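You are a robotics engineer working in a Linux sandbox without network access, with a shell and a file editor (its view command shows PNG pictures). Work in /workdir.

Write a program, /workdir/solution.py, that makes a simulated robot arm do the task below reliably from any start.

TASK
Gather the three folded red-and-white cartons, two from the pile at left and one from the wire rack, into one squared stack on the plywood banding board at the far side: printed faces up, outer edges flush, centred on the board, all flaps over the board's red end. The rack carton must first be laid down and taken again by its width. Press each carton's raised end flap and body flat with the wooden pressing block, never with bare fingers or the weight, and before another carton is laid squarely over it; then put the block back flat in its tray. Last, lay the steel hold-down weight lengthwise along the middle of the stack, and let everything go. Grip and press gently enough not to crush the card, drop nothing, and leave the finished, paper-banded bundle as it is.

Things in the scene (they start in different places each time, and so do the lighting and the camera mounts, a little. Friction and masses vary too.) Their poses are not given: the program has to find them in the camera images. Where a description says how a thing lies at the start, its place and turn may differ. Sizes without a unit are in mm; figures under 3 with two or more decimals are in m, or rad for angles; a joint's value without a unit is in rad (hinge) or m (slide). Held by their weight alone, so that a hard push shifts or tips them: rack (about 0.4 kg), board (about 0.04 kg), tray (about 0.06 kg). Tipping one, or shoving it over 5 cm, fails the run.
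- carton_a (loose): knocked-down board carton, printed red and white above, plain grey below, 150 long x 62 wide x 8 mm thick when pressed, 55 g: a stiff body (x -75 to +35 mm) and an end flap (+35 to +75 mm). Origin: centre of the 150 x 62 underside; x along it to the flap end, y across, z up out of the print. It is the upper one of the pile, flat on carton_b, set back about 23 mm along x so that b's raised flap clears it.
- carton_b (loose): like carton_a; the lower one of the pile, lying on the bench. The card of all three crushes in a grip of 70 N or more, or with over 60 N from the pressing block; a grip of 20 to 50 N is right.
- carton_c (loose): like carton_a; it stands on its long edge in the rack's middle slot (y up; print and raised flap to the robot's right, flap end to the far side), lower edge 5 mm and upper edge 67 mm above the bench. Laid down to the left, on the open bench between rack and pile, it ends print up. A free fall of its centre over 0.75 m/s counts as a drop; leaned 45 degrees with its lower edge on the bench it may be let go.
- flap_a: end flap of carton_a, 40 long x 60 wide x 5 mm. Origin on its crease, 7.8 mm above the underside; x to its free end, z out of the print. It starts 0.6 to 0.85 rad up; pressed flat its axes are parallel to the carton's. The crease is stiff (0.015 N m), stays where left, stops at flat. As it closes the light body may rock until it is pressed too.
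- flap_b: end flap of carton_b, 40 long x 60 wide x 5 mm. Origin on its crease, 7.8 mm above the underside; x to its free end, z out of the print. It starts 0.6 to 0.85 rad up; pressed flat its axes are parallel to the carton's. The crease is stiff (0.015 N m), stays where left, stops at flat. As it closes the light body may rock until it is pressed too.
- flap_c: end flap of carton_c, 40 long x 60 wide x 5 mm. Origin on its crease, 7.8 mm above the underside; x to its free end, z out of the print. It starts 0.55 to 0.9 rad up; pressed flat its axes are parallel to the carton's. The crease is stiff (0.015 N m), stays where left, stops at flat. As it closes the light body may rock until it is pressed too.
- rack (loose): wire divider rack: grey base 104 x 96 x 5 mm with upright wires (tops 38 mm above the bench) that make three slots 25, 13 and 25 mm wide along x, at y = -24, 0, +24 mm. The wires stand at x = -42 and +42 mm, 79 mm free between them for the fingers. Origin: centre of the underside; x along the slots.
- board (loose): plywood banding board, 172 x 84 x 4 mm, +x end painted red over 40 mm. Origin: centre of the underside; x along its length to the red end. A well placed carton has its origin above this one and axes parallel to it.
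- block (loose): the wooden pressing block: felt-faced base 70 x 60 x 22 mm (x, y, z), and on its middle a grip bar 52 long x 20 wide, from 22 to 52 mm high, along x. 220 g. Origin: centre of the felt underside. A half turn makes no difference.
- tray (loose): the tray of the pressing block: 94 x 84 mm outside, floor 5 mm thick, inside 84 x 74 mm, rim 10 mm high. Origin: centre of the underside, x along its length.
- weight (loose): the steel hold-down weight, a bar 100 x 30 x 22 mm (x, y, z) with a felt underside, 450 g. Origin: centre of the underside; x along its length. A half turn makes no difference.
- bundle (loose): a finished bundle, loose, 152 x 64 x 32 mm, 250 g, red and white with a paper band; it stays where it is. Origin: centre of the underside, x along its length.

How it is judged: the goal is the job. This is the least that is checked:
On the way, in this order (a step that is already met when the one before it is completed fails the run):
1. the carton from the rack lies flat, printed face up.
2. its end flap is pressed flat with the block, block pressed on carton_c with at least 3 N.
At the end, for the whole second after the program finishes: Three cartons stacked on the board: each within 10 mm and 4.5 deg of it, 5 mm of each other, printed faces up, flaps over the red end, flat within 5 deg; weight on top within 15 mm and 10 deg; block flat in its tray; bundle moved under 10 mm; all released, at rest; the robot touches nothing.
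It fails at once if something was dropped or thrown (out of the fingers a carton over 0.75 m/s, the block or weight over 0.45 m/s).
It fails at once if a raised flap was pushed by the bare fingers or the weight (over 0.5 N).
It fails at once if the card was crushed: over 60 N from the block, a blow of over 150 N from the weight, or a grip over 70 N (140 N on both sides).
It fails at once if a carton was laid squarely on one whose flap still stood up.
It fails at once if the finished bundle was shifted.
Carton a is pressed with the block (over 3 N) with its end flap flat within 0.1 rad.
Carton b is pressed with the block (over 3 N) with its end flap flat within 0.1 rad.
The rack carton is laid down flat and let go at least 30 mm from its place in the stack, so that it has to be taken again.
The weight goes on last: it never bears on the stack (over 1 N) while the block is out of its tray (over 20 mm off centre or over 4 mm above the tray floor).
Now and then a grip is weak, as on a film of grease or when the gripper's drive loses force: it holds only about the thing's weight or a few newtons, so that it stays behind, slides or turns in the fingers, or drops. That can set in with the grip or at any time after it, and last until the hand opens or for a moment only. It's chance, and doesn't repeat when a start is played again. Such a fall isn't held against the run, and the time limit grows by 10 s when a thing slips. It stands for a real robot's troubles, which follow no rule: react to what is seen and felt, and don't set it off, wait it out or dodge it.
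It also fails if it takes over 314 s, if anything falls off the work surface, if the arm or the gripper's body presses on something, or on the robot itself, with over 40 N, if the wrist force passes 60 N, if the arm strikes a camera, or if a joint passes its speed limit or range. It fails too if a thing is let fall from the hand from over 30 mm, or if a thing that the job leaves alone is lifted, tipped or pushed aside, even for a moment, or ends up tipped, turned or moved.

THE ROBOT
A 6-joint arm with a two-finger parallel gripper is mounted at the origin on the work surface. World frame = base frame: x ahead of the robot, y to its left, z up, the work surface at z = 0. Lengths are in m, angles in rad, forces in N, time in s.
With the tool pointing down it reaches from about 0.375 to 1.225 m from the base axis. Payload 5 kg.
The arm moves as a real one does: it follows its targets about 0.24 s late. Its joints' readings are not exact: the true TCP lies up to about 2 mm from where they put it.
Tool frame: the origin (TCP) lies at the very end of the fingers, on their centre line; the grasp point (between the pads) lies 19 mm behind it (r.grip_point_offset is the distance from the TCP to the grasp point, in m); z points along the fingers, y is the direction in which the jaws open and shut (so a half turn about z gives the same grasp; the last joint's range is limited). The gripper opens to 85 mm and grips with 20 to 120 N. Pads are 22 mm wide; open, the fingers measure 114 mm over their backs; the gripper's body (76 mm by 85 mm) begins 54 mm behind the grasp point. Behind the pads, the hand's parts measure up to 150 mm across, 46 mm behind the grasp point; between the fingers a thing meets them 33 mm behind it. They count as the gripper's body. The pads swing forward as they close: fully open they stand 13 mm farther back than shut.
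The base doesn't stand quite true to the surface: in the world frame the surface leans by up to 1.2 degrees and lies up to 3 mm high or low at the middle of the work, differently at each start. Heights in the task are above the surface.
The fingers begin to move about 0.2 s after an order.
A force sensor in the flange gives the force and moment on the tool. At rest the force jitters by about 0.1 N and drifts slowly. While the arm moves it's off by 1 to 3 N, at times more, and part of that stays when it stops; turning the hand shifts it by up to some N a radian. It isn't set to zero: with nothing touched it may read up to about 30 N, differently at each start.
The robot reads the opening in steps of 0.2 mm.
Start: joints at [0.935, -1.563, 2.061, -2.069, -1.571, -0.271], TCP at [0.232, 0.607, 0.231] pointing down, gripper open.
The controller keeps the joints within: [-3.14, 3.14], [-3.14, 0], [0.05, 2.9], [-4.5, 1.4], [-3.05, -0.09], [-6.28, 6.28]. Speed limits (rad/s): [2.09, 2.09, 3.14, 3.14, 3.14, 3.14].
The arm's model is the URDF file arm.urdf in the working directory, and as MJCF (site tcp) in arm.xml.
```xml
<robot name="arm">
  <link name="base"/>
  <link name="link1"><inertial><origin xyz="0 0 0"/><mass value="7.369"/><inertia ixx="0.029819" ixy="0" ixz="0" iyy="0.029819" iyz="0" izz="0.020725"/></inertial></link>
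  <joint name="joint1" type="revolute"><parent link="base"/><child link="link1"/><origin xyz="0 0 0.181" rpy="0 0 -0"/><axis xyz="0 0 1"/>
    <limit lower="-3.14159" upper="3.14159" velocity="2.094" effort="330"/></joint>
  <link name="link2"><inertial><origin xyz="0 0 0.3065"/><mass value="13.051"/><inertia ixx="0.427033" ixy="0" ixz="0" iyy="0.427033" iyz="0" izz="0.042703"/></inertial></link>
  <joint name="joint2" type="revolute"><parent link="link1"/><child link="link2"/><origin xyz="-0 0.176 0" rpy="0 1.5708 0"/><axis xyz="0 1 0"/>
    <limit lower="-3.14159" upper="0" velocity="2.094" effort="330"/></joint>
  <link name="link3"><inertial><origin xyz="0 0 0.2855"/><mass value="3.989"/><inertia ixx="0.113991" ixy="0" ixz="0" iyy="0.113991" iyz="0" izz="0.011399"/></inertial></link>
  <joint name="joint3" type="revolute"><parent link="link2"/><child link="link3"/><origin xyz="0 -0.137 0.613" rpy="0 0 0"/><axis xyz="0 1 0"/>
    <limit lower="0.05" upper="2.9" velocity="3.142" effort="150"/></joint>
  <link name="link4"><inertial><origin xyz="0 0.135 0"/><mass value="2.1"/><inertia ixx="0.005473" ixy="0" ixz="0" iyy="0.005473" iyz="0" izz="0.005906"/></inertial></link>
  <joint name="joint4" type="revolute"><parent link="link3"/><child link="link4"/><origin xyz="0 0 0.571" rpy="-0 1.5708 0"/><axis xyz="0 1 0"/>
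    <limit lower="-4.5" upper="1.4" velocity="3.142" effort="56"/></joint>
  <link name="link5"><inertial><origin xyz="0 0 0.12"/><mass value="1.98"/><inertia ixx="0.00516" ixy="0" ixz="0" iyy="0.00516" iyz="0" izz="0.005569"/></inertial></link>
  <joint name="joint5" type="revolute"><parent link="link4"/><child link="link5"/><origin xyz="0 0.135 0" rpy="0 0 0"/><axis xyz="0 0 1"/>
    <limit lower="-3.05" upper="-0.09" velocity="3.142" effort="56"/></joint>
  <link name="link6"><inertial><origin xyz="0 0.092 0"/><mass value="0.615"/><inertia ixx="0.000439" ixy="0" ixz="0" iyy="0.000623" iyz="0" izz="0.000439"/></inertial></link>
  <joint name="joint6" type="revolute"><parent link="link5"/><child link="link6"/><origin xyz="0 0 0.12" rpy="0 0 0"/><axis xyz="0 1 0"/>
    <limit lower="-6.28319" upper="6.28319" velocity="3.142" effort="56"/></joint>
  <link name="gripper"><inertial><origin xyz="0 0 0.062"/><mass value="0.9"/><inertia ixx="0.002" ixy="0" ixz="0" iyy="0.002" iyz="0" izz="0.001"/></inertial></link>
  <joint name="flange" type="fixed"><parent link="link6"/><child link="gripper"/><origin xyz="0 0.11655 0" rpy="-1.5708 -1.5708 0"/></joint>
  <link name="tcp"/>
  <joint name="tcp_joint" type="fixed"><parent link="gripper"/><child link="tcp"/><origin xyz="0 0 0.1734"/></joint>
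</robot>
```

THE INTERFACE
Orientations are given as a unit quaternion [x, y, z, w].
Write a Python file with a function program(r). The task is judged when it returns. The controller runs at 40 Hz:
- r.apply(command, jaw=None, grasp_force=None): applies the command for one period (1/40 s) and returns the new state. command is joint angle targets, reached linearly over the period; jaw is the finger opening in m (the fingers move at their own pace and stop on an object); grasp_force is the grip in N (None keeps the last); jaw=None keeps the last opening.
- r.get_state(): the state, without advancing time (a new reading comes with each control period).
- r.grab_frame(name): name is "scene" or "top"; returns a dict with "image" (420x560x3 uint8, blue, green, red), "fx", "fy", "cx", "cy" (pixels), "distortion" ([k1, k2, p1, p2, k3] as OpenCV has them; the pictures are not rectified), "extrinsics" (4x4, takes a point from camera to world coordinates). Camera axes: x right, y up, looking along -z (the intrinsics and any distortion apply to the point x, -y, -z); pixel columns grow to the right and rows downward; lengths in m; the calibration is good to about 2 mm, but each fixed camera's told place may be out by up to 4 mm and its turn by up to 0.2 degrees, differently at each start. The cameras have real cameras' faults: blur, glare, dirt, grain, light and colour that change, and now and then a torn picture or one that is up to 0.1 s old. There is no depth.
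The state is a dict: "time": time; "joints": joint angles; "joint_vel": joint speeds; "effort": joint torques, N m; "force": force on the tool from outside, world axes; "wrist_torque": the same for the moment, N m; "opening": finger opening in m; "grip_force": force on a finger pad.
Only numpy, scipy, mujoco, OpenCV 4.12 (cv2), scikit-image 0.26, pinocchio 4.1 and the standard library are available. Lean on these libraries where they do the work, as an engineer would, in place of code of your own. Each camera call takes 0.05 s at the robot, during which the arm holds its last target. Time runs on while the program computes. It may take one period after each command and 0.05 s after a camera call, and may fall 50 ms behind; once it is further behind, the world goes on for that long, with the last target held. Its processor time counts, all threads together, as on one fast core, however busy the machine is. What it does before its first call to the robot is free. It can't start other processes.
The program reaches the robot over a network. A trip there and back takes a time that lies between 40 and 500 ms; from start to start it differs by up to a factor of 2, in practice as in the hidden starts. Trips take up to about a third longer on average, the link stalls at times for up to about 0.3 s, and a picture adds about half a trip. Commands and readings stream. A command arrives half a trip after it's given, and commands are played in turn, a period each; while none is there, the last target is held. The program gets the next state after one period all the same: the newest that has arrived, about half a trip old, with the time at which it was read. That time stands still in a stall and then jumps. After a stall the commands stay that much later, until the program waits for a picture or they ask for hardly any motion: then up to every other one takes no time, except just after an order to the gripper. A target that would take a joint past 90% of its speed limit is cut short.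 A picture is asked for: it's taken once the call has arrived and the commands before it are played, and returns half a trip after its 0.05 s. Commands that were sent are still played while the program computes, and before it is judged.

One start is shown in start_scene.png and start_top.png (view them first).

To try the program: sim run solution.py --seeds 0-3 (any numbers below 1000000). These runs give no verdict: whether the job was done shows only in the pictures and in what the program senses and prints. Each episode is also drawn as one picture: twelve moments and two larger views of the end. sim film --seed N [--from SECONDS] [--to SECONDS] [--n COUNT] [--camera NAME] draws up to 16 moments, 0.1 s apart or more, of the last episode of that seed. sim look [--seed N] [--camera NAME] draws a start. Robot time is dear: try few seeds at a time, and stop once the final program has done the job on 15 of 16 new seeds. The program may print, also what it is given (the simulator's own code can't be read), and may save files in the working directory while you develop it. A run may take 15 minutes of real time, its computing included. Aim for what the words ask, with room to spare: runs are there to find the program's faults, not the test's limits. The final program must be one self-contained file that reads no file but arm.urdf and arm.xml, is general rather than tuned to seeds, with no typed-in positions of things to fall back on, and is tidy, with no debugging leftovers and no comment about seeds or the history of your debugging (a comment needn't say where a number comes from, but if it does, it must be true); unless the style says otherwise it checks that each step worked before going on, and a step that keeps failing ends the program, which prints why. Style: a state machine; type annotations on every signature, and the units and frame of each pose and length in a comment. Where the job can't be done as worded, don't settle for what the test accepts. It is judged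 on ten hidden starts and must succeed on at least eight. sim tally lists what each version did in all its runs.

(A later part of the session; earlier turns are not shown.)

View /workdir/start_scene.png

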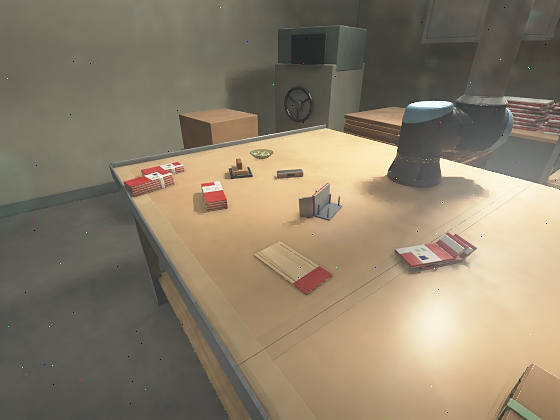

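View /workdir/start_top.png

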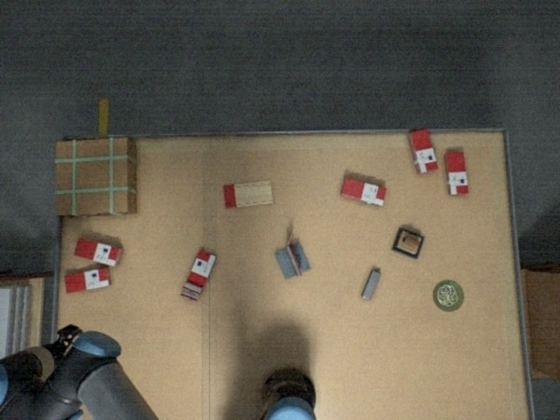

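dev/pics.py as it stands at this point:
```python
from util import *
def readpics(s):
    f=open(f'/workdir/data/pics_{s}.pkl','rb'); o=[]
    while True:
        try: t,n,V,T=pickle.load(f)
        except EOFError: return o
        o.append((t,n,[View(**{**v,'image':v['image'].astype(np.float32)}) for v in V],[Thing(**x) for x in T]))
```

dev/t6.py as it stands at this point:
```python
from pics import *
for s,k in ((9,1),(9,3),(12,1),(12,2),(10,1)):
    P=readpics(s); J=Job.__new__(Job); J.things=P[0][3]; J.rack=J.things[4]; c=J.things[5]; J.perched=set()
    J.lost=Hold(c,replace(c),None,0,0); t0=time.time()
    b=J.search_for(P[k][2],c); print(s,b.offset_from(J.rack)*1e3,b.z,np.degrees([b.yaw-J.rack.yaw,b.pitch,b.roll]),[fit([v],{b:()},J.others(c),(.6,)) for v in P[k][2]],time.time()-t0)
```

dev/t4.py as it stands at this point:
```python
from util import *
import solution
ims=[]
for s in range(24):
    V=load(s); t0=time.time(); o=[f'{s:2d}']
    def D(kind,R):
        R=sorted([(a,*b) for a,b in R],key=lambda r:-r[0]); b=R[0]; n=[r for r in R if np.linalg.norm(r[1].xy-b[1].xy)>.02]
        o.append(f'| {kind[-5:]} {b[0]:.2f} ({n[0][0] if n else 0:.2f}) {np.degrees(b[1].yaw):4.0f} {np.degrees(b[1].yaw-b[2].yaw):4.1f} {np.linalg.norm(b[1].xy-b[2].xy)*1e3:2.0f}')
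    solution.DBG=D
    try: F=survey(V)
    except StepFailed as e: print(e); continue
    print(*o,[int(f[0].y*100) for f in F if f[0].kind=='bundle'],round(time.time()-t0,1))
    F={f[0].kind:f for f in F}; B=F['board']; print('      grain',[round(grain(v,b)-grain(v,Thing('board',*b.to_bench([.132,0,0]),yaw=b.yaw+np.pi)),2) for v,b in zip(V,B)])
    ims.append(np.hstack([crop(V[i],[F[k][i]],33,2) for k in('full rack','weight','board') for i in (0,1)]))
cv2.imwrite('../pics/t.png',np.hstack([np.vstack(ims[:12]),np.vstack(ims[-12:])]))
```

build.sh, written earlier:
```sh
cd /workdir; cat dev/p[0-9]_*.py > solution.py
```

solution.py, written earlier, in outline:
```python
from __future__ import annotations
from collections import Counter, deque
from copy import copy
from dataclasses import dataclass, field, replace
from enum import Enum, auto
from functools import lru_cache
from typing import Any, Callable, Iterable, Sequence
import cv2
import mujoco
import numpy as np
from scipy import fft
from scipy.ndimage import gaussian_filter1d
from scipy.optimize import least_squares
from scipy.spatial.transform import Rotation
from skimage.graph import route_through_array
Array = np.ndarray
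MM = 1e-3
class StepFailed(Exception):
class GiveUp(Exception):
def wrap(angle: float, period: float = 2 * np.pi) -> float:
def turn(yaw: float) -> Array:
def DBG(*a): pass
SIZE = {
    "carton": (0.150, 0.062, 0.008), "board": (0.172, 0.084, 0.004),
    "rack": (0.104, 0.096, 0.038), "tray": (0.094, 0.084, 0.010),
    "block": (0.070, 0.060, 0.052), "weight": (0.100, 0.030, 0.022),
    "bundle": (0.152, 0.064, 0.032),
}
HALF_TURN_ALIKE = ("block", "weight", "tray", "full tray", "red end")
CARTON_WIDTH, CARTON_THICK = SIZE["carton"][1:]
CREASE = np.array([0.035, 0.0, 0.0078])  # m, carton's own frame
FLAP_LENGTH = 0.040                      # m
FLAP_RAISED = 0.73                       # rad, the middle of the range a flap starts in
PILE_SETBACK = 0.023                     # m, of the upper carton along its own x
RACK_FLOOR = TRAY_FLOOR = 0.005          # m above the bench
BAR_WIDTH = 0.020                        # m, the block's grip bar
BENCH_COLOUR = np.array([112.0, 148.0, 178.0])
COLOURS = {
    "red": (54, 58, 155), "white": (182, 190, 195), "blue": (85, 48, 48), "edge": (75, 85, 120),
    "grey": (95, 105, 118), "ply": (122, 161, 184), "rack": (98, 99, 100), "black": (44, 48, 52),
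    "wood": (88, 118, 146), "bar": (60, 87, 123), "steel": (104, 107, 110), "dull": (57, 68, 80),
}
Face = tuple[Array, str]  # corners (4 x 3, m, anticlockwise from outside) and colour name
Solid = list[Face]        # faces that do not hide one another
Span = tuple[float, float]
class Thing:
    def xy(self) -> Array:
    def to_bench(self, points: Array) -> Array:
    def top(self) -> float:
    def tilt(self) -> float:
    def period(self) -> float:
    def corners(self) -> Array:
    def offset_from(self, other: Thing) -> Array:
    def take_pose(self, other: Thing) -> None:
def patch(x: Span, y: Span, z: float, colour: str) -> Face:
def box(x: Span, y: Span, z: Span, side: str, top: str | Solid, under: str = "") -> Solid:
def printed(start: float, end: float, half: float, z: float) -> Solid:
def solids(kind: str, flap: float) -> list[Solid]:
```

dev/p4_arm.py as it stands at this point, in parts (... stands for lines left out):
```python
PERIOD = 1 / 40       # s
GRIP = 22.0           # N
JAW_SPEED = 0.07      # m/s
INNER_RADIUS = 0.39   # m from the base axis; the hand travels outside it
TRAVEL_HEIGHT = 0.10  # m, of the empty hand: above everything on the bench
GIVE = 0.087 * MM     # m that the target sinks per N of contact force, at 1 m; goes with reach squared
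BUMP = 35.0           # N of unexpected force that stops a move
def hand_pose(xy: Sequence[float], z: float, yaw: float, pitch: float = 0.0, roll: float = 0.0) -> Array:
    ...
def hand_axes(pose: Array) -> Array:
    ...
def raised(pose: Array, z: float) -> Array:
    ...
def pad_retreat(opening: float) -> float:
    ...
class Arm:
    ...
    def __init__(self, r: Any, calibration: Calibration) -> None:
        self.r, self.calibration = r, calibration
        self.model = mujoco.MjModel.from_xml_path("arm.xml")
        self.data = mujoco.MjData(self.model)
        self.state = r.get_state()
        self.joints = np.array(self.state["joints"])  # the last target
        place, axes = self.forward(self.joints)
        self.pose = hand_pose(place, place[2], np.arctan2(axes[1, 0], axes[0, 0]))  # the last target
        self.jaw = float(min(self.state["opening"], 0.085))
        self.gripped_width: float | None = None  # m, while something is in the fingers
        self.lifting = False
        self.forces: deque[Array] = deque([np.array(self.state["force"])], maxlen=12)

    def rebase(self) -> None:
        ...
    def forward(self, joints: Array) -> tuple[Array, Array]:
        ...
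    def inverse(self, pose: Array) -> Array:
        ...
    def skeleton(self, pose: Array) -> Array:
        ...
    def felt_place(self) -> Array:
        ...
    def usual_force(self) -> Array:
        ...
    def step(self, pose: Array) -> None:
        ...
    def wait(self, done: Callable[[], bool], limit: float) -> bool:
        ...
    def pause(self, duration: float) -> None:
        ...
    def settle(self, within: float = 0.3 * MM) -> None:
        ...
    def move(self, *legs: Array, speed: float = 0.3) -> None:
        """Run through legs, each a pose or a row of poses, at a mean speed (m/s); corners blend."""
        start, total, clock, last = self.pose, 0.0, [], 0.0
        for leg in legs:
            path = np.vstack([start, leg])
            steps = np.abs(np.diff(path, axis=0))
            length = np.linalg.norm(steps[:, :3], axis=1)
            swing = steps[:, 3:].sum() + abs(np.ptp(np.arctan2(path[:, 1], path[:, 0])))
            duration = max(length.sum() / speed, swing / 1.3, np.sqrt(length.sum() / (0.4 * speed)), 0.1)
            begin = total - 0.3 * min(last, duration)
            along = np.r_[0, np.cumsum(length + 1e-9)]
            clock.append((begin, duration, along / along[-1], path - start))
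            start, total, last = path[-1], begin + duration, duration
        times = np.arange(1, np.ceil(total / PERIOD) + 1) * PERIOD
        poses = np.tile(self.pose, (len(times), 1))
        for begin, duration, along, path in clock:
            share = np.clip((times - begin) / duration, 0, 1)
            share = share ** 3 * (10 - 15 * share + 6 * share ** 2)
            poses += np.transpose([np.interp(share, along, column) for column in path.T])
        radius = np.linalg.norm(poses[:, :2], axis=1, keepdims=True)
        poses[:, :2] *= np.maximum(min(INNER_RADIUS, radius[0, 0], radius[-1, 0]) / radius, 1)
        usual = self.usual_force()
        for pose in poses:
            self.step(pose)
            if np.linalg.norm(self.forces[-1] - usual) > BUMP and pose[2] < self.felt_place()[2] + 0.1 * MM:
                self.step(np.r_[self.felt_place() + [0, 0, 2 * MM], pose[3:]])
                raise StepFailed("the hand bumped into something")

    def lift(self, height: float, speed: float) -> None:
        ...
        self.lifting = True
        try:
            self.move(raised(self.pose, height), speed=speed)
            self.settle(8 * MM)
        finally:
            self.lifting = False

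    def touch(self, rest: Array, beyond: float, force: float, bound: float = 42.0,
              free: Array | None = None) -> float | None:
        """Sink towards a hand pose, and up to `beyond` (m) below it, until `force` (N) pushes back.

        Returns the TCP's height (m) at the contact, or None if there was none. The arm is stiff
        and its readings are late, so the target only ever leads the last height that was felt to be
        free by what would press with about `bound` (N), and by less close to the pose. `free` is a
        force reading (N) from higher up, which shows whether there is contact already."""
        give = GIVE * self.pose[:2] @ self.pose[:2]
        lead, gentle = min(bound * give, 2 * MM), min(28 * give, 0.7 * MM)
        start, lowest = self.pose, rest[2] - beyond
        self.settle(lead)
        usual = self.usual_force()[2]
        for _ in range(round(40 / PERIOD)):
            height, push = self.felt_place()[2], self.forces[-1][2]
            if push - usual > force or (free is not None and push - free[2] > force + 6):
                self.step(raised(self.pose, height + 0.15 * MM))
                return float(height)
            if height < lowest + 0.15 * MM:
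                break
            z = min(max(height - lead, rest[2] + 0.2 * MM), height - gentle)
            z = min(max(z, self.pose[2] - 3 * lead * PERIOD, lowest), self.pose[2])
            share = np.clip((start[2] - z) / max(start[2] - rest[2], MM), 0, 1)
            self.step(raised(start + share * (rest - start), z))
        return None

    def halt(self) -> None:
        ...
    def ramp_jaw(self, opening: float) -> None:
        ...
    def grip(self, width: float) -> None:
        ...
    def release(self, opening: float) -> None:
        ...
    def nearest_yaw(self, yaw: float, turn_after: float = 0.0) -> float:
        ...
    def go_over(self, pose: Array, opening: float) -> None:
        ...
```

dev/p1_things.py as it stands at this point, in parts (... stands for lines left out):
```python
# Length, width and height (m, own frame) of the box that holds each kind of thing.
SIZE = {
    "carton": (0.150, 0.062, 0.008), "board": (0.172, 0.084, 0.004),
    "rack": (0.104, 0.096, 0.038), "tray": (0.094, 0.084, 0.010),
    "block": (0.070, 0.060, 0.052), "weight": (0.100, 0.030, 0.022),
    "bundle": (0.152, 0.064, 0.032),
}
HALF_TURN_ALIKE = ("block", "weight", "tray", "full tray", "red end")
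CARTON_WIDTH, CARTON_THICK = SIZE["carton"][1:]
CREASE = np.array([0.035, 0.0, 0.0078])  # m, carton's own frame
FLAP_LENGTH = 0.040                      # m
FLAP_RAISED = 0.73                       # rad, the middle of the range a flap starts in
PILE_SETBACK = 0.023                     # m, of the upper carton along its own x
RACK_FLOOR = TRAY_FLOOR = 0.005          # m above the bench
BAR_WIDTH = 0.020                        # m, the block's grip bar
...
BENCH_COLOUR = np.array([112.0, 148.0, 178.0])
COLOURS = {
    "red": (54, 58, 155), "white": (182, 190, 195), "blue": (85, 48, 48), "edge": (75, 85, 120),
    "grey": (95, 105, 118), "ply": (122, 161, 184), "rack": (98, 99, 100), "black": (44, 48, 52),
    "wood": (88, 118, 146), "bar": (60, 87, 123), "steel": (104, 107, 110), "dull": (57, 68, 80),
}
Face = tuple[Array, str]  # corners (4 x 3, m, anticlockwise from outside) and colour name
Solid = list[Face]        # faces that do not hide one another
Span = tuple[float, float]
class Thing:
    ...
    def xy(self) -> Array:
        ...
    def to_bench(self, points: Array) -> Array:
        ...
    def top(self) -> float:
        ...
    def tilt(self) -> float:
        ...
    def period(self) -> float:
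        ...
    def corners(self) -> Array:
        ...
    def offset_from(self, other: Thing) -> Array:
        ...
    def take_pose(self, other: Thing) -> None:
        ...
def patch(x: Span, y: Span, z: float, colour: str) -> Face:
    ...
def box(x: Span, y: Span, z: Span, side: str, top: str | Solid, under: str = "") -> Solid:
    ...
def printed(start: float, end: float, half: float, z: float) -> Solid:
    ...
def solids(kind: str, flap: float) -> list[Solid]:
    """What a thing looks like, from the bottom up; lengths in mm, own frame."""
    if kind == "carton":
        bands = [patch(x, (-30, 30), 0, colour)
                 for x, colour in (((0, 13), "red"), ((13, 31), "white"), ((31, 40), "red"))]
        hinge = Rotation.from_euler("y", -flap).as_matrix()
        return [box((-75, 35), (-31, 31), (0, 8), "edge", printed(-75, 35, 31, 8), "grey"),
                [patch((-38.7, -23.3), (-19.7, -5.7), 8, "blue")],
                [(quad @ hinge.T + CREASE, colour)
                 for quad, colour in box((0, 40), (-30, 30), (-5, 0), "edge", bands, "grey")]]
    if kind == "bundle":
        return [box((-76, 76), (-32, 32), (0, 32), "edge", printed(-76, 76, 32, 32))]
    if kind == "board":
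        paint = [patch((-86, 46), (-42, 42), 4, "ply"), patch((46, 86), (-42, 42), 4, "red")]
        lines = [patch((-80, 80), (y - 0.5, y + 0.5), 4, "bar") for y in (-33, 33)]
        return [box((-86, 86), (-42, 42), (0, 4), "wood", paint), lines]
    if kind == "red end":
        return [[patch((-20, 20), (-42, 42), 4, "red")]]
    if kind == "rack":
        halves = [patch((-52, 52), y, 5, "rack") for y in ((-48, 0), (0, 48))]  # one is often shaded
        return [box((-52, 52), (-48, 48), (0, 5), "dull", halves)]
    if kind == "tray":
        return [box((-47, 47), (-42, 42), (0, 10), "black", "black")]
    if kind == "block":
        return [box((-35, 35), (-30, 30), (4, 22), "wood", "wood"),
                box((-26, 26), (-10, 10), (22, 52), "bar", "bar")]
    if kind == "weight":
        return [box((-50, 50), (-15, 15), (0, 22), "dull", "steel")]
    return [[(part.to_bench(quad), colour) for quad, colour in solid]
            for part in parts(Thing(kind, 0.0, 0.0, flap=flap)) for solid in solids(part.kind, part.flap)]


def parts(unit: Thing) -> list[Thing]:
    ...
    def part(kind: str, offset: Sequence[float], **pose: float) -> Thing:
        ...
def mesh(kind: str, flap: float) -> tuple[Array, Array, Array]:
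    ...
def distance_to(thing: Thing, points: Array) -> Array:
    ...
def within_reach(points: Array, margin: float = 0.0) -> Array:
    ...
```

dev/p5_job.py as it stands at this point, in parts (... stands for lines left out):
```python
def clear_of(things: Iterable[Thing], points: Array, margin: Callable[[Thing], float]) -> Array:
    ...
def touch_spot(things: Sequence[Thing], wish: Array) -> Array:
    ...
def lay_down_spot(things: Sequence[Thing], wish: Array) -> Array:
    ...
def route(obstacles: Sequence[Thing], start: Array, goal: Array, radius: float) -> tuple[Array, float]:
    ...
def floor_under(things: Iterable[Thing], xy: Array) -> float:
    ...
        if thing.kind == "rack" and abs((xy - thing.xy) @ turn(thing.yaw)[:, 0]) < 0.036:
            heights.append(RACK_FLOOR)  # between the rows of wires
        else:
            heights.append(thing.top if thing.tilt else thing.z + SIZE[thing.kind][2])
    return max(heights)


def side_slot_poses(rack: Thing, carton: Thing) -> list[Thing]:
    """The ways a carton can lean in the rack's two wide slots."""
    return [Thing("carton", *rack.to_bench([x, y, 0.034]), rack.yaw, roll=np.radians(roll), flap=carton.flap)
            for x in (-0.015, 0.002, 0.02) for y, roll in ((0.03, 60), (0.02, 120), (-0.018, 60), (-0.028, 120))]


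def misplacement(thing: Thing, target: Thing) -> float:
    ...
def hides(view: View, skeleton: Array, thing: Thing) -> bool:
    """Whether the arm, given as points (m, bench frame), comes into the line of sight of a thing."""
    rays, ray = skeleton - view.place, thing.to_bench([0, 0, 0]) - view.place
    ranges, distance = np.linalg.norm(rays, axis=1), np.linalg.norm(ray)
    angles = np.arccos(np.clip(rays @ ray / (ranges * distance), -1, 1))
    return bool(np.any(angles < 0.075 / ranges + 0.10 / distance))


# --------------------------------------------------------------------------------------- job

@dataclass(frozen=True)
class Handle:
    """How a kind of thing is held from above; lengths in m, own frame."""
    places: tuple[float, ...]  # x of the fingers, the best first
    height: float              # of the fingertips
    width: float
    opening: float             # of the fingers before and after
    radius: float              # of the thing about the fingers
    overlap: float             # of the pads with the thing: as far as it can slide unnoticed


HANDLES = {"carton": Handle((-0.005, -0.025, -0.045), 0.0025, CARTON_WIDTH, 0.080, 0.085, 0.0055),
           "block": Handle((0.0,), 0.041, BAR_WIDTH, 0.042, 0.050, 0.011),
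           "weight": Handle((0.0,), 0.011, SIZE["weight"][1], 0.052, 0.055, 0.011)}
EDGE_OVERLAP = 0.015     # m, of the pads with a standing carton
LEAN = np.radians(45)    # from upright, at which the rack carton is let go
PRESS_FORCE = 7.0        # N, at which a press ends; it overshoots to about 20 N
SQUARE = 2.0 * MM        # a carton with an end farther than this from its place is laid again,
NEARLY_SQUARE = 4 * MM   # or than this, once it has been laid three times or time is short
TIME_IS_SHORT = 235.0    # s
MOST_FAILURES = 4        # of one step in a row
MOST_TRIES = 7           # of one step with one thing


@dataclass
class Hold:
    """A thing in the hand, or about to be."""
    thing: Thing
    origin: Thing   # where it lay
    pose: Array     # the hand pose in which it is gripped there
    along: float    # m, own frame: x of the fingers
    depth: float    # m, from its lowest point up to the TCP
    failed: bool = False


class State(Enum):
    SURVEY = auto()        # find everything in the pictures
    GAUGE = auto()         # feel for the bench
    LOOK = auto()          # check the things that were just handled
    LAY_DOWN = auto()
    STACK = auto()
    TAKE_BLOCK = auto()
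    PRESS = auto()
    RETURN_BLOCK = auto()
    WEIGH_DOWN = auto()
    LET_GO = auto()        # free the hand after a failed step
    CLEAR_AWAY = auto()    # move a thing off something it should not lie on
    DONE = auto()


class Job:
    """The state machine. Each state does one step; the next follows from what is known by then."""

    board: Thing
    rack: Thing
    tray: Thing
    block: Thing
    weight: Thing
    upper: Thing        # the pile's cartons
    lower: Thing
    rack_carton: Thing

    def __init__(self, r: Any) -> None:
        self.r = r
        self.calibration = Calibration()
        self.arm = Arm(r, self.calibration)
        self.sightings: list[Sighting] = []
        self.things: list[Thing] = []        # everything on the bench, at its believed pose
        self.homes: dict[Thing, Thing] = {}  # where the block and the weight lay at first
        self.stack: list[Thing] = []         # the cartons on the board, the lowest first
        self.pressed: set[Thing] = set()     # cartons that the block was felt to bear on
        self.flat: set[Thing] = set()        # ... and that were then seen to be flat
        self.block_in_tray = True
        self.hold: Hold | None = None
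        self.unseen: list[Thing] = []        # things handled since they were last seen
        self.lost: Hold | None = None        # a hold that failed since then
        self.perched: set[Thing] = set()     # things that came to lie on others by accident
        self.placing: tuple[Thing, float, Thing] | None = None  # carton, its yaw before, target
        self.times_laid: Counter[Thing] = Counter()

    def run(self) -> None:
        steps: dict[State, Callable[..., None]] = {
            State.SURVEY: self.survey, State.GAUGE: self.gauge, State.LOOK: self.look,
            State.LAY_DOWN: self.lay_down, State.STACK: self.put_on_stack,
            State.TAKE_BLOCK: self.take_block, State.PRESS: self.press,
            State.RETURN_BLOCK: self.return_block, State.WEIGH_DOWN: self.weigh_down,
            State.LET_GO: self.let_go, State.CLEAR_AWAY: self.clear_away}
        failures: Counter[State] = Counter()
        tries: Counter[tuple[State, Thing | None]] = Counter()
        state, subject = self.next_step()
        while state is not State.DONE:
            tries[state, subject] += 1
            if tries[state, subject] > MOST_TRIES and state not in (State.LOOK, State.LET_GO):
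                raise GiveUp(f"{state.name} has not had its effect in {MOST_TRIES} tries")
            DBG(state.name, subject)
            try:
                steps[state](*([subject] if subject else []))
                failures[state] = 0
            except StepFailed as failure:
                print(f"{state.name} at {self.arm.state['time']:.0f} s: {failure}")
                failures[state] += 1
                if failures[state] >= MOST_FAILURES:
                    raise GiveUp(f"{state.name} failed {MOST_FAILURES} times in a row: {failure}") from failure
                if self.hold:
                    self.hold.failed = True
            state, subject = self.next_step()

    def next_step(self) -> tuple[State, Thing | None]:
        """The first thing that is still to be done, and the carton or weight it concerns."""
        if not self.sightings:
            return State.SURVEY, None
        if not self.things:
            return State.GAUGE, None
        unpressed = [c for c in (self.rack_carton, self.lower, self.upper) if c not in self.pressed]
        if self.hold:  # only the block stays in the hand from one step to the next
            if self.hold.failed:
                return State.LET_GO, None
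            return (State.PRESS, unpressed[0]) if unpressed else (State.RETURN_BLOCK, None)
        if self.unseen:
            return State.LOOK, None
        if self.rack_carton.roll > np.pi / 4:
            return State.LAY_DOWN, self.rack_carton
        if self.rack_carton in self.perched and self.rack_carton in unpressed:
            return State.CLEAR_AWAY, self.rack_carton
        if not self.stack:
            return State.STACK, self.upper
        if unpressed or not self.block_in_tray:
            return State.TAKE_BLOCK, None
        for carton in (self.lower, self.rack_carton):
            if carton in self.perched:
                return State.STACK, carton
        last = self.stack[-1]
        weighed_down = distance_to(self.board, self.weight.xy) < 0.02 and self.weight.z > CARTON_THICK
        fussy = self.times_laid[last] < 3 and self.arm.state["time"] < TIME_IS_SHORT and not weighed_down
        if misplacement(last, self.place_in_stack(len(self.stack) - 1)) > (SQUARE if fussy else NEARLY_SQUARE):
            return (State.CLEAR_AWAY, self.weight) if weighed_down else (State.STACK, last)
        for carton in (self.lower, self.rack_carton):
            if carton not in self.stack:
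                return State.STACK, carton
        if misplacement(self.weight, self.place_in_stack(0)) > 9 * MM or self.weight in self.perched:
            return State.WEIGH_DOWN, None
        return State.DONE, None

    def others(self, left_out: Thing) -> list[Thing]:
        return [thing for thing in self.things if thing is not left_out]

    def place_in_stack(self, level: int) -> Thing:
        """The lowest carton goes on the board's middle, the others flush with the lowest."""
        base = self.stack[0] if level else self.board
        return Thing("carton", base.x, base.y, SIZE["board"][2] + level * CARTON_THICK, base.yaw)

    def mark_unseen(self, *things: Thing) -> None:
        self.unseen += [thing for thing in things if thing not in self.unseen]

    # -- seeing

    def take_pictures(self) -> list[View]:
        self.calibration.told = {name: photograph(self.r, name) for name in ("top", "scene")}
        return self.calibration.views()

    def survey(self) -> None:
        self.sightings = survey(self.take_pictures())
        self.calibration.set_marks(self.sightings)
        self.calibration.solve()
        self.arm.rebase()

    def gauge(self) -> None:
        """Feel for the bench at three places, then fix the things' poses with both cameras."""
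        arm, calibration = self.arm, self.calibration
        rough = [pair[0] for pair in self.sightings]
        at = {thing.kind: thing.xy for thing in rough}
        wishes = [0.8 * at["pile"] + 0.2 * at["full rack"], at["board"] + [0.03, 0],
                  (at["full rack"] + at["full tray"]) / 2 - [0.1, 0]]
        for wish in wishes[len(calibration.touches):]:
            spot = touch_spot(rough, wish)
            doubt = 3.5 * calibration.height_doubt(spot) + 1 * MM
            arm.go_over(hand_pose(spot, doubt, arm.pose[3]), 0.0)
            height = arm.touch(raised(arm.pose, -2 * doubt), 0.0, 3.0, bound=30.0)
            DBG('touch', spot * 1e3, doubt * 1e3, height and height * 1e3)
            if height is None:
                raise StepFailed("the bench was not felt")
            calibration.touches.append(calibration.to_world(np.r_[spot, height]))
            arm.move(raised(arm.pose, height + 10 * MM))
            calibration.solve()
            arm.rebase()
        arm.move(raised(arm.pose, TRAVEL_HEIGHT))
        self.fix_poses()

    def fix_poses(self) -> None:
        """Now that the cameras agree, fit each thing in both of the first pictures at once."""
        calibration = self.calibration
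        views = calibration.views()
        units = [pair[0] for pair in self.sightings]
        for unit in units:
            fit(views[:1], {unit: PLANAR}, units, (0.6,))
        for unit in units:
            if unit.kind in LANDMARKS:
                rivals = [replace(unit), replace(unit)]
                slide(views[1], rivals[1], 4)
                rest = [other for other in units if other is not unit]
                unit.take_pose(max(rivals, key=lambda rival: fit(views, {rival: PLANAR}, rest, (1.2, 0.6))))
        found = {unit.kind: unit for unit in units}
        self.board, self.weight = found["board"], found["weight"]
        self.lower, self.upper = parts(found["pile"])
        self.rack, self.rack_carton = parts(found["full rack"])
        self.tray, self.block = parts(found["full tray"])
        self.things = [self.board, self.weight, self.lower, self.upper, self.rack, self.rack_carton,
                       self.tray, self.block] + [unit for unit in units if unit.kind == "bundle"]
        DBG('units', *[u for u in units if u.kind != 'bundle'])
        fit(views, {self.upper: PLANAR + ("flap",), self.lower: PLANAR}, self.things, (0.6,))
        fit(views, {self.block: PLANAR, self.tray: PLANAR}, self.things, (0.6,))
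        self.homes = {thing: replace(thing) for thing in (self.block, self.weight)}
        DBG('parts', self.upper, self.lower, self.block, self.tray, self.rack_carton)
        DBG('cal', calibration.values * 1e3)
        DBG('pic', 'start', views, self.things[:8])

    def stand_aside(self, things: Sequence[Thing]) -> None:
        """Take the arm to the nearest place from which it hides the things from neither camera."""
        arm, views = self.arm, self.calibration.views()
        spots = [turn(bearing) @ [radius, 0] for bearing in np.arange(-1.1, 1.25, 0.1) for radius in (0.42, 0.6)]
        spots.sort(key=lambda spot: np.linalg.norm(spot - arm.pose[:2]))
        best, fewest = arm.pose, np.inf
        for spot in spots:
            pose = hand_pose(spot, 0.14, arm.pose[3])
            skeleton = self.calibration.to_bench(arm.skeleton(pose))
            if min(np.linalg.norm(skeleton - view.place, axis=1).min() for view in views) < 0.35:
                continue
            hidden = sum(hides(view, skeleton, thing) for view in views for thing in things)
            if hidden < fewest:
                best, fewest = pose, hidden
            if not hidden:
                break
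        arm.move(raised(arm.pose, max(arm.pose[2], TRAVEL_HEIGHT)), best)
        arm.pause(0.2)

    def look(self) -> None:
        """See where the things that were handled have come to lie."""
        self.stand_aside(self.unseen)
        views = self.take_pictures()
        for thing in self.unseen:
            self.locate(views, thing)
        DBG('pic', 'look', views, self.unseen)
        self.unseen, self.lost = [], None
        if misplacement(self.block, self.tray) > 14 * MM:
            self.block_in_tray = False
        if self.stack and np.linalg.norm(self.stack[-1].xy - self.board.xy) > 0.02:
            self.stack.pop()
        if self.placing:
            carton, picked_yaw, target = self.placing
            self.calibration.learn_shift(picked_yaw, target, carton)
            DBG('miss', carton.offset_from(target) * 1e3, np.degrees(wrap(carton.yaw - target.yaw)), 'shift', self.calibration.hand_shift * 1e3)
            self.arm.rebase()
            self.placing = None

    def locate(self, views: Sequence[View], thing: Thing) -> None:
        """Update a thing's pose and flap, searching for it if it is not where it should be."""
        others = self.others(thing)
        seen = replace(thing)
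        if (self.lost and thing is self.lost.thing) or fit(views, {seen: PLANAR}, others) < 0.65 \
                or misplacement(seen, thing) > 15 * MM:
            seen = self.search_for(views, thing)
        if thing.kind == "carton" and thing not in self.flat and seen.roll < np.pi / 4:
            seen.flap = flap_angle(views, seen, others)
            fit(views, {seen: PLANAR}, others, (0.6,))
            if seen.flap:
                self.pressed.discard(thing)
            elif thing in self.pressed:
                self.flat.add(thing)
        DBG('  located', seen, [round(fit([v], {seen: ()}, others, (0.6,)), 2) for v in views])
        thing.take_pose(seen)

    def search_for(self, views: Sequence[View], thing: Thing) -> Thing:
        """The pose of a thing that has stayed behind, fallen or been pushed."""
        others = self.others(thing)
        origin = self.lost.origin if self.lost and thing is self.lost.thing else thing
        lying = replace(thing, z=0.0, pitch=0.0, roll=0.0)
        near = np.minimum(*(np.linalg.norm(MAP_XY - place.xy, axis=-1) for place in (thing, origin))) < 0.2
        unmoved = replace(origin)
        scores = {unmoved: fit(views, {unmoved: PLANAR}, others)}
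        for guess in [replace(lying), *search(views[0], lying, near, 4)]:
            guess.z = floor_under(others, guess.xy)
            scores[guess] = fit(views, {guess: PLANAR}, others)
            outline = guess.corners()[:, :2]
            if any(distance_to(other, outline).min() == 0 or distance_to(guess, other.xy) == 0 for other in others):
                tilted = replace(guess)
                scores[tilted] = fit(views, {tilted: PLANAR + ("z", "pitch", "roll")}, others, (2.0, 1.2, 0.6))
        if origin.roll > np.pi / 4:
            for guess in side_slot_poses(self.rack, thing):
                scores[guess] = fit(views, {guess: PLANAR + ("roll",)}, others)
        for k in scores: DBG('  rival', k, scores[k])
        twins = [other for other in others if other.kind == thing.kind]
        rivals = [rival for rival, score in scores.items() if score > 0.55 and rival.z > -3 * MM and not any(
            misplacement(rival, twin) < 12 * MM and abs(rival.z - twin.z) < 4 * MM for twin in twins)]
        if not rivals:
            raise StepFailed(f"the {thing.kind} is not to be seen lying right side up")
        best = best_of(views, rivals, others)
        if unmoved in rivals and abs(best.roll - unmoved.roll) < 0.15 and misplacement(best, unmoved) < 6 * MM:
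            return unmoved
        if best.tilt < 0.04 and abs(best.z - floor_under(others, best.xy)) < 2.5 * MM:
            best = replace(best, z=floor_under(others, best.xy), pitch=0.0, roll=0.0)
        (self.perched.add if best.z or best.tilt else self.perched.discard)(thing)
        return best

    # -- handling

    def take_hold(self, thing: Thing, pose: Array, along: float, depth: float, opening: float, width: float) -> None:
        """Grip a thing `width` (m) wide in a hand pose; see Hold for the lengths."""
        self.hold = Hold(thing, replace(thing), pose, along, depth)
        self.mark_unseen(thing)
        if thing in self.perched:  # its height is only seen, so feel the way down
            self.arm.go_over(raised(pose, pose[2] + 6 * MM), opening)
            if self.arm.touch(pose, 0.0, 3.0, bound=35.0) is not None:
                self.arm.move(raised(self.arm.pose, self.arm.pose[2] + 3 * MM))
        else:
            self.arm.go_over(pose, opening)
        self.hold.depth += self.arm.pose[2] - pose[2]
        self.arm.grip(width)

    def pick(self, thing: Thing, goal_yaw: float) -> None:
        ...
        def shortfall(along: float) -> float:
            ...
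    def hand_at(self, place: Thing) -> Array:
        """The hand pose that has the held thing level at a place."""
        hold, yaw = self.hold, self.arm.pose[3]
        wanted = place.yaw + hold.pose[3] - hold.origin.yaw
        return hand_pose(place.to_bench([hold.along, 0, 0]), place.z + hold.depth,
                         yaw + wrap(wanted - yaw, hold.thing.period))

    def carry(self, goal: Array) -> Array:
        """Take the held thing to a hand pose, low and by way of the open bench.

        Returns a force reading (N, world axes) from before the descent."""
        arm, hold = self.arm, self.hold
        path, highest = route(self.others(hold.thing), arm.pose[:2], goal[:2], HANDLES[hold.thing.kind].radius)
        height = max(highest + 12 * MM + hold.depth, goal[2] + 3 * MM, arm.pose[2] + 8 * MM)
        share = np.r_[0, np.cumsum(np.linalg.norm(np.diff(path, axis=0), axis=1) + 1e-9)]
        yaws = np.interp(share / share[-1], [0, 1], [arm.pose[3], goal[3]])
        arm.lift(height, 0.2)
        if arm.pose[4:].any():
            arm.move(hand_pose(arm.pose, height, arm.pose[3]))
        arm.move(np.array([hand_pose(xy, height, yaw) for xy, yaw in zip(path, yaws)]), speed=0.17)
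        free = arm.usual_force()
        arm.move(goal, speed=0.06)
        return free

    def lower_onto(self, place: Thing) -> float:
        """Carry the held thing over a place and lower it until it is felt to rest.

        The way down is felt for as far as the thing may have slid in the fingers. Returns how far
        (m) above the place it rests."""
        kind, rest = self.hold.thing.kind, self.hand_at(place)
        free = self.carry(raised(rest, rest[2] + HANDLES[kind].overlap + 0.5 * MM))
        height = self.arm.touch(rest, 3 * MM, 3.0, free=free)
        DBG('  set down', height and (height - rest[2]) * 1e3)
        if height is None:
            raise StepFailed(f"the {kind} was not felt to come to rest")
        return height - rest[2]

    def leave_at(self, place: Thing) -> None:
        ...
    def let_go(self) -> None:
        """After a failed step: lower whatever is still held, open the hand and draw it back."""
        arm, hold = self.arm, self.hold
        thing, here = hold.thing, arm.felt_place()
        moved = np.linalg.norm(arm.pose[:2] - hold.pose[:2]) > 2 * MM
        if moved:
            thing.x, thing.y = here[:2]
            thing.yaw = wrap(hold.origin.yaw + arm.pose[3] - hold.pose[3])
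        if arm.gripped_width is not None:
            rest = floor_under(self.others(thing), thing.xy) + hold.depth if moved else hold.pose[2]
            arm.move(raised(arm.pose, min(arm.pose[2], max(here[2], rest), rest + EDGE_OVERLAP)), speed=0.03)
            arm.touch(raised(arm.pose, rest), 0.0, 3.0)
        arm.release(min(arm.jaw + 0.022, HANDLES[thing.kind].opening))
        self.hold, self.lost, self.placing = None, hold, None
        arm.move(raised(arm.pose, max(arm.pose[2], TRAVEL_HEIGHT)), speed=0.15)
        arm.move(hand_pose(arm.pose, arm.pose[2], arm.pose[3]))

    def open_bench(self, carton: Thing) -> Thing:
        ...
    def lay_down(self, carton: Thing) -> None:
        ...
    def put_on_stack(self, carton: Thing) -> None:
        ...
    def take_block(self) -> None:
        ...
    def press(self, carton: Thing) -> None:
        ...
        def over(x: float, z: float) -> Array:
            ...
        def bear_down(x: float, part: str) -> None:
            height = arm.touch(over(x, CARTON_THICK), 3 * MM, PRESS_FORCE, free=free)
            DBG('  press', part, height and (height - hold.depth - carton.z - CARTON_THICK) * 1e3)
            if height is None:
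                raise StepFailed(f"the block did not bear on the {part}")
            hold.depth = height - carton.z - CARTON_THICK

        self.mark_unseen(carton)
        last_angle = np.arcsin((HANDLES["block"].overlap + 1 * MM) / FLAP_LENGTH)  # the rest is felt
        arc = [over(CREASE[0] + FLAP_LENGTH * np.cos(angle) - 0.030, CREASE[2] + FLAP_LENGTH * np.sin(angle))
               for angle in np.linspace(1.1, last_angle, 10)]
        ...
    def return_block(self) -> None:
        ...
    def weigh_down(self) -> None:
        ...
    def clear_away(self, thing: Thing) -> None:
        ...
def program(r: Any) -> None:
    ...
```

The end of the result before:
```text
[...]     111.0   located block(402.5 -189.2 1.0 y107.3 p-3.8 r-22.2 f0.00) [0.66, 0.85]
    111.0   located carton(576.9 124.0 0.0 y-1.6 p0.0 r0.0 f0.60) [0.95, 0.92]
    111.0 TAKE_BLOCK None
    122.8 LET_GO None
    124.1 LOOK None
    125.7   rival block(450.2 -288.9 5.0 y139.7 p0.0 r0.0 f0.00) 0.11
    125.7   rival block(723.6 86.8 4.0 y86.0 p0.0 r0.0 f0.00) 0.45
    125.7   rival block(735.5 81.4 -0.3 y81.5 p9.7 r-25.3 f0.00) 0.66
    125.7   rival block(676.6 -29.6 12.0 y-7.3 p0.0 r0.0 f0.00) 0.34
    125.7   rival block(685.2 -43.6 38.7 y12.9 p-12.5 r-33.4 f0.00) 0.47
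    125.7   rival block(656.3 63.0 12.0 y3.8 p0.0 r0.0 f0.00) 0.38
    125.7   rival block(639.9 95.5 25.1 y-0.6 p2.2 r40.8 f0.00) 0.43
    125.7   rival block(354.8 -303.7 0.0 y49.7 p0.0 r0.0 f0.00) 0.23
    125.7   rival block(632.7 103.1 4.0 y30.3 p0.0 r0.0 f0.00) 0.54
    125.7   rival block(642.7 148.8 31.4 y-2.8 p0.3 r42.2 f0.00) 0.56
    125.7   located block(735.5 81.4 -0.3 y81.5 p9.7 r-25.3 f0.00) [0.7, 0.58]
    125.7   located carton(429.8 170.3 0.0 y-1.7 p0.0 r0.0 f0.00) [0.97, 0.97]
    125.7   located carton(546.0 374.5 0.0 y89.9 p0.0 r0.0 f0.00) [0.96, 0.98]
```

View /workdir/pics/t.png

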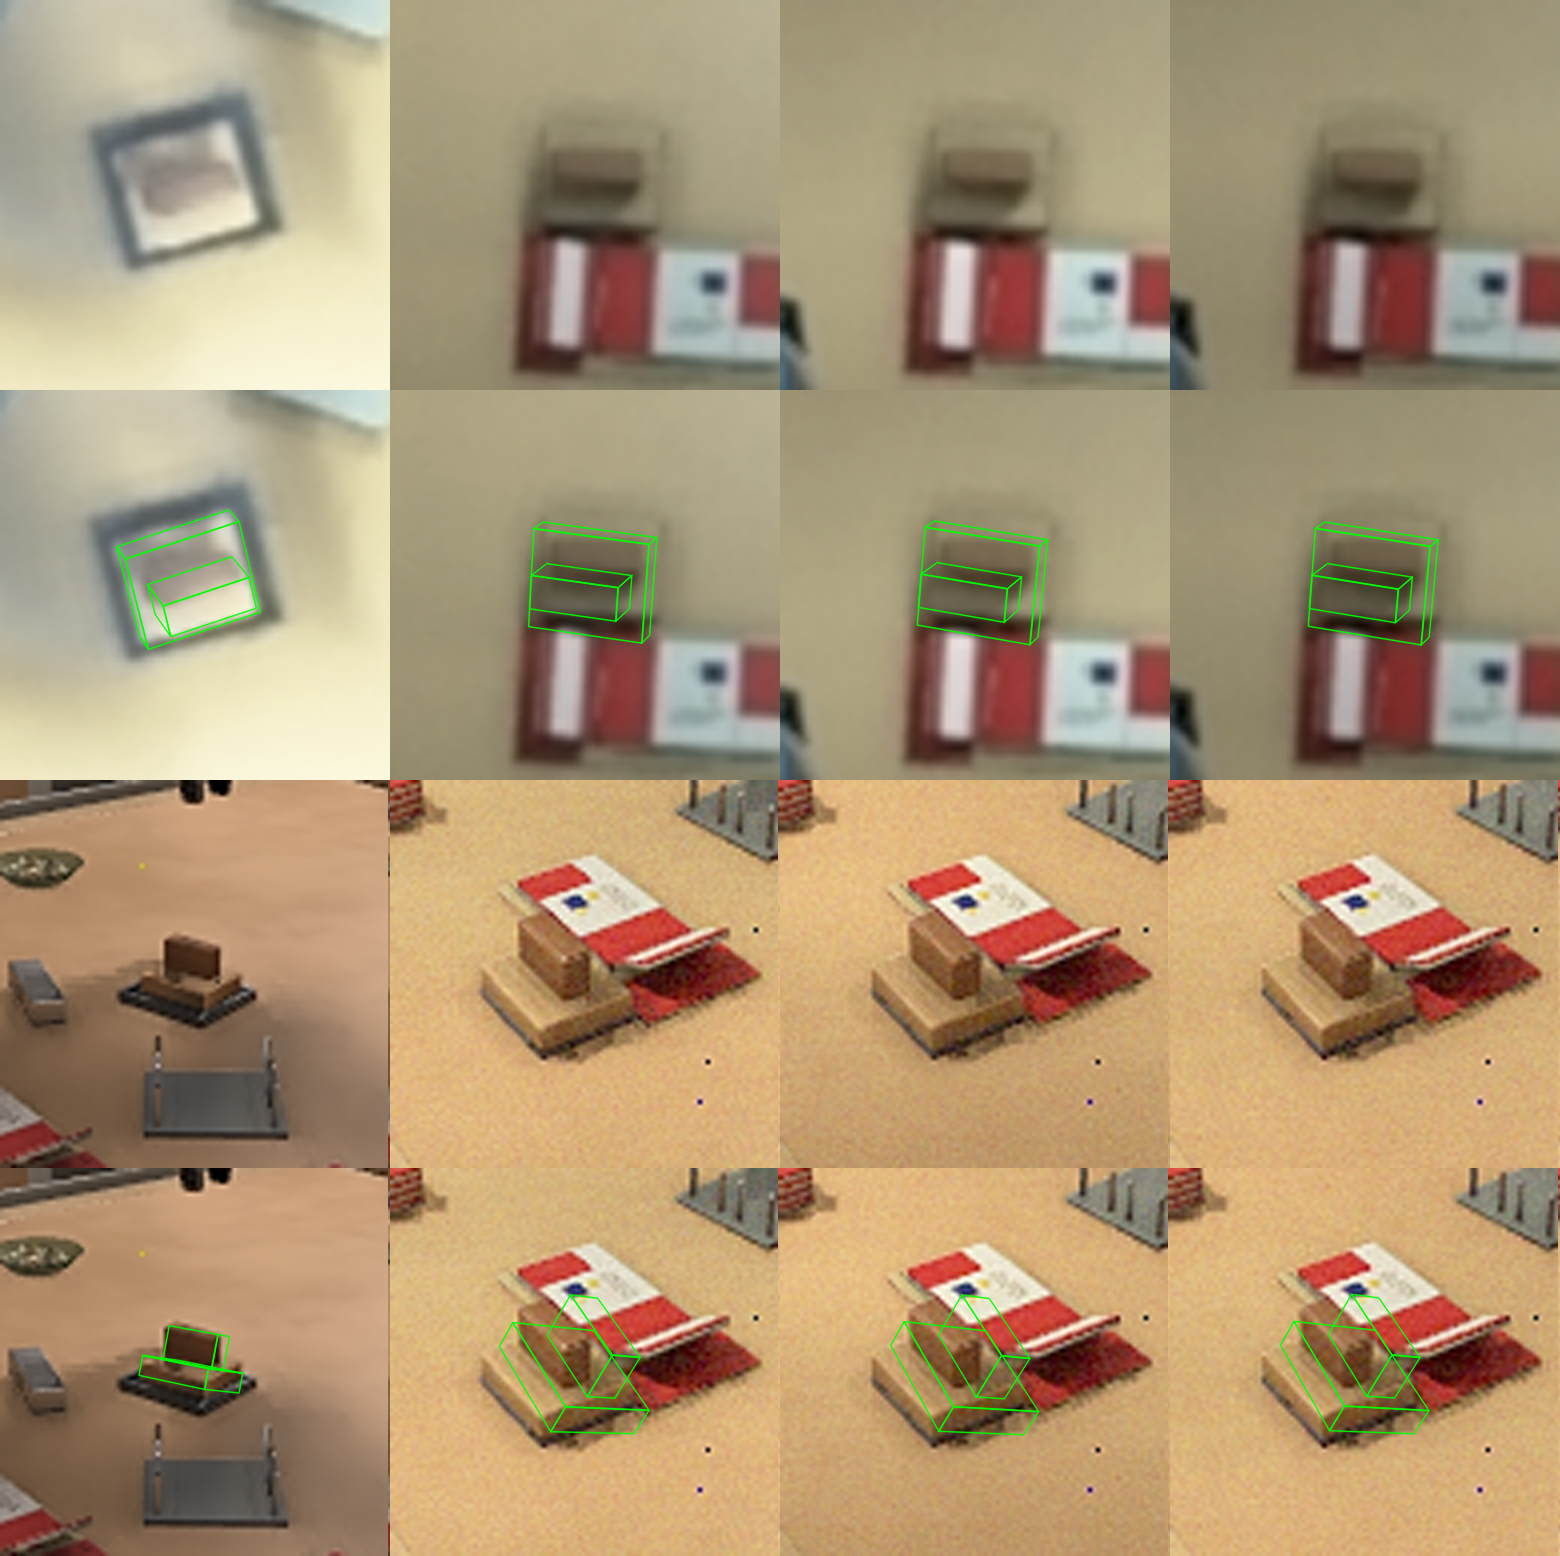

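```bash
cd /workdir/dev; python - <<'E'
def rep(s,a,b):
    assert s.count(a)==1,(s.count(a),a); return s.replace(a,b)
s=open('p4_arm.py').read()
s=rep(s,'''bound: float = 42.0,
              free: Array | None = None) -> float | None:''','''bound: float = 42.0) -> float | None:''')
s=rep(s,''' close to the pose. `free` is a
        force reading (N) from higher up, which shows whether there is contact already."""''',''' close to the pose."""''')
s=rep(s,"(free is not None and push - free[2] > force + 6):","push - self.force_before[2] > force + 6:  # or the last move touched")
s=rep(s,'''        usual = self.usual_force()
        for pose in poses:''','''        self.force_before = self.usual_force()
        for pose in poses:''')
s=rep(s,"self.forces[-1] - usual) > BUMP and pose","self.forces[-1] - self.force_before) > BUMP and pose")
s=rep(s,'''maxlen=12)
''','''maxlen=12)
        self.force_before = self.usual_force()  # N, world axes, as the last move began
''')
open('p4_arm.py','w').write(s)

s=open('p1_things.py').read()
s=rep(s,'''        return [box((-35, 35), (-30, 30), (4, 22), "wood", "wood"),
                box((-26, 26), (-10, 10), (22, 52), "bar", "bar")]
''','''        halves = [patch((-35, 35), y, 22, "wood") for y in ((-30, 0), (0, 30))]
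        return [box((-35, 35), (-30, 30), (0, 3), "black", []), box((-35, 35), (-30, 30), (3, 22), "wood", halves),
                box((-26, 26), (-10, 10), (22, 52), "bar", "bar")]
    if kind == "grip bar":
        return [[patch((-26, 26), (-10, 10), 52, "bar")]]
''')
s=rep(s,'"full tray", "red end")','"full tray", "red end", "grip bar")')
open('p1_things.py','w').write(s)

s=open('p5_job.py').read()
i=s.index('    def search_for'); j=s.index('    # -- handling')
s=s[:i]+'''    def search_for(self, views: Sequence[View], thing: Thing) -> Thing:
        """The pose of a thing that has stayed behind, fallen or been pushed."""
        others = self.others(thing)
        origin = self.lost.origin if self.lost and thing is self.lost.thing else thing
        unmoved = replace(origin)
        scores = {unmoved: fit(views, {unmoved: PLANAR}, others)}
        standing = origin.roll > np.pi / 4
        stayed = np.linalg.norm(thing.xy - origin.xy) < 2 * MM and misplacement(unmoved, origin) < 8 * MM
        if stayed and scores[unmoved] > 0.6 and not standing:
            return unmoved if thing.kind == "carton" else replace(origin)

        lying = replace(thing, z=0.0, pitch=0.0, roll=0.0)
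        near = np.linalg.norm(MAP_XY - thing.xy, axis=-1) < 0.14
        mark = replace(lying, kind="grip bar") if thing.kind == "block" else lying  # its base is bench-coloured
        for match in [lying, *search(views[0], mark, near, 6)]:
            guess = replace(match, kind=thing.kind, z=floor_under(others, match.xy))
            scores[guess] = fit(views, {guess: PLANAR}, others, (1.5, 0.6))
            if thing.kind == "carton" and overlapping(guess, others):
                tilted = replace(guess)
                scores[tilted] = fit(views, {tilted: PLANAR + ("z", "pitch", "roll")}, others, (2.0, 1.2, 0.6))
        for guess in side_slot_poses(self.rack, thing) if standing else []:
            scores[guess] = fit(views, {guess: PLANAR + ("roll",)}, others)
        for k in scores: DBG('  rival', k, scores[k])

        twins = [other for other in others if other.kind == thing.kind]
        rivals = [rival for rival, score in scores.items() if score > 0.55 and rival.z > -3 * MM and not any(
            misplacement(rival, twin) < 12 * MM and abs(rival.z - twin.z) < 4 * MM for twin in twins)]
        if not rivals:
            raise StepFailed(f"the {thing.kind} is not to be seen lying right side up")
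        best = best_of(views, rivals, others)
        if best.tilt < 0.04 and abs(best.z - floor_under(others, best.xy)) < 2.5 * MM:
            best = replace(best, z=floor_under(others, best.xy), pitch=0.0, roll=0.0)
        if best.z or best.tilt or (thing.kind != "carton" and overlapping(best, others)):
            self.perched.add(thing)
        else:
            self.perched.discard(thing)
        return best

'''+s[j:]
s=rep(s,'''def side_slot_poses''','''def overlapping(thing: Thing, others: Iterable[Thing]) -> bool:
    """Whether, seen from above, a thing reaches over any other."""
    length, width, _ = SIZE[thing.kind]
    points = thing.to_bench([[x * length, y * width, 0] for x in np.linspace(-0.5, 0.5, 5) for y in (-0.5, 0, 0.5)])
    return any(distance_to(other, points[:, :2]).min() == 0 for other in others)


def side_slot_poses''')
s=rep(s,'''            self.arm.go_over(raised(pose, pose[2] + 6 * MM), opening)
            if self.arm.touch(pose, 0.0, 3.0, bound=35.0) is not None:
                self.arm.move(raised(self.arm.pose, self.arm.pose[2] + 3 * MM))
''','''            self.arm.go_over(raised(pose, pose[2] + (6 * MM if thing.kind == "carton" else 14 * MM)), opening)
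            if self.arm.touch(pose, 0.0, 3.0, bound=35.0) is not None:
                swing = pad_retreat(opening) - pad_retreat(width)
                self.arm.move(raised(self.arm.pose, self.arm.pose[2] + swing + 1 * MM))
''')
s=rep(s,'''    def carry(self, goal: Array) -> Array:
        """Take the held thing to a hand pose, low and by way of the open bench.

        Returns a force reading (N, world axes) from before the descent."""''','''    def carry(self, goal: Array) -> None:
        """Take the held thing to a hand pose, low and by way of the open bench."""''')
s=rep(s,'''        free = arm.usual_force()
        arm.move(goal, speed=0.06)
        return free
''','''        arm.move(goal, speed=0.06)
''')
s=s.replace("free = self.carry(","self.carry(").replace(", free=free)",")")
s=rep(s,'''            arm.move(raised(arm.pose, min(arm.pose[2], max(here[2], rest), rest + EDGE_OVERLAP)), speed=0.03)
''','''            arm.move(raised(arm.pose, min(arm.pose[2], rest + EDGE_OVERLAP)), speed=0.03)
''')
open('p5_job.py','w').write(s)
E
sh build.sh; cd /workdir/dev; cat > t6.py <<'E'
from pics import *
import solution
solution.DBG=lambda *a: print('   ',a[1].xy*1e3,round(a[1].z*1e3),round(np.degrees(a[1].yaw)),round(a[2],2))
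for s,xy in ((11,(.42,-.2)),(14,(.70,.10))):
  P=readpics(s); Q=[p for p in P if p[3][0].kind=='block']
  for p in Q[:2]:
    J=Job.__new__(Job); J.things=P[0][3]; J.rack=J.things[4]; c=J.things[6+1]; J.perched=set(); J.things=[replace(t) for t in J.things]; c=J.things[7]
    if s==14: J.things[3].take_pose(Thing('carton',.666,.0422,.004,np.radians(87.8),flap=.6))
    J.things[5].take_pose(Thing('carton',.43,.17,0,0))
    J.lost=Hold(c,replace(c),None,0,0); c.x,c.y=xy; t0=time.time()
    b=J.search_for(p[2],c); print(s,b,time.time()-t0)
E
python t6.py; python t4.py | grep -v grain | sed 's/.*|  tray/ /; s/|.*//' | paste - - - -
```

```text
    [ 399.83 -189.14] 5 105 0.81
    [ 401.25 -187.47] 10 107 0.8
    [ 495.54 -242.77] 0 78 0.4
    [ 400.34 -188.28] 10 105 0.78
    [ 428.42 -244.48] 0 12 0.4
    [ 540.65 -239.04] 0 62 0.25
    [ 539.68 -218.  ] 0 131 0.16
    [ 374.28 -207.76] 10 111 0.41
11 Thing(kind='block', x=np.float64(0.3998293009794759), y=np.float64(-0.1891425780460279), z=np.float64(0.005), yaw=np.float64(1.8271901928022891), pitch=0.0, roll=0.0, flap=0.0) 0.9169726371765137
    [ 450.48 -291.51] 5 140 0.13
    [723.15  86.15] 4 88 0.53
    [666.7  -21.11] 12 7 0.41
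    [643.74 111.09] 4 8 0.56
    [647.55  60.93] 12 3 0.4
    [730.24  85.82] 0 78 0.68
    [712.88 122.89] 4 -8 0.63
    [633.04  18.34] 0 106 0.39
14 Thing(kind='block', x=np.float64(0.7302417819701964), y=np.float64(0.08581987495194993), z=0.0, yaw=np.float64(1.3578501749685508), pitch=0.0, roll=0.0, flap=0.0) 1.5310544967651367
    [ 470.79 -286.85] 5 142 0.17
    [723.26  86.27] 4 89 0.52
    [666.57 -21.37] 12 8 0.4
    [734.8   84.95] 0 80 0.74
    [644.4  112.02] 4 5 0.58
    [646.95  61.53] 12 3 0.42
    [713.23 122.54] 4 -7 0.62
    [646.85 195.38] 0 39 0.25
14 Thing(kind='block', x=np.float64(0.7348009458251893), y=np.float64(0.08494902538181204), z=0.0, yaw=np.float64(1.3952488366132167), pitch=0.0, roll=0.0, flap=0.0) 1.4791858196258545
  0.90 (0.53)   79  2.9  7 	  0.92 (0.54)  112 -0.5  6 	  0.82 (0.54)   99  0.6 29 	  0.88 (0.53)  103  1.6 16 
  0.84 (0.51)  111 -0.9  9 	  0.85 (0.53)  108 -0.4 11 	  0.84 (0.51)  107 -1.0  3 	  0.87 (0.50)  109  0.8 13 
  0.77 (0.54)   85  4.0  4 	  0.86 (0.47)   92  0.9  8 	  0.87 (0.52)   94 -1.8  3 	  0.84 (0.41)  104 -0.3 11 
  0.78 (0.53)  106  2.6  4 	  0.89 (0.55)   95  0.3  6 	  0.85 (0.52)  107  1.0  8 	  0.86 (0.53)   93  2.3 22 
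  0.78 (0.30)   86  2.7  9 	  0.88 (0.38)   76  0.4 15 	  0.83 (0.50)   92  0.1 17 	  0.80 (0.58)  111  1.0  5 
  0.78 (0.40)   81  1.6  9 	  0.83 (0.51)   95  0.5 23 	  0.62 (0.54)   91  0.8  6 	  0.80 (-0.13)   78  1.7  6
```

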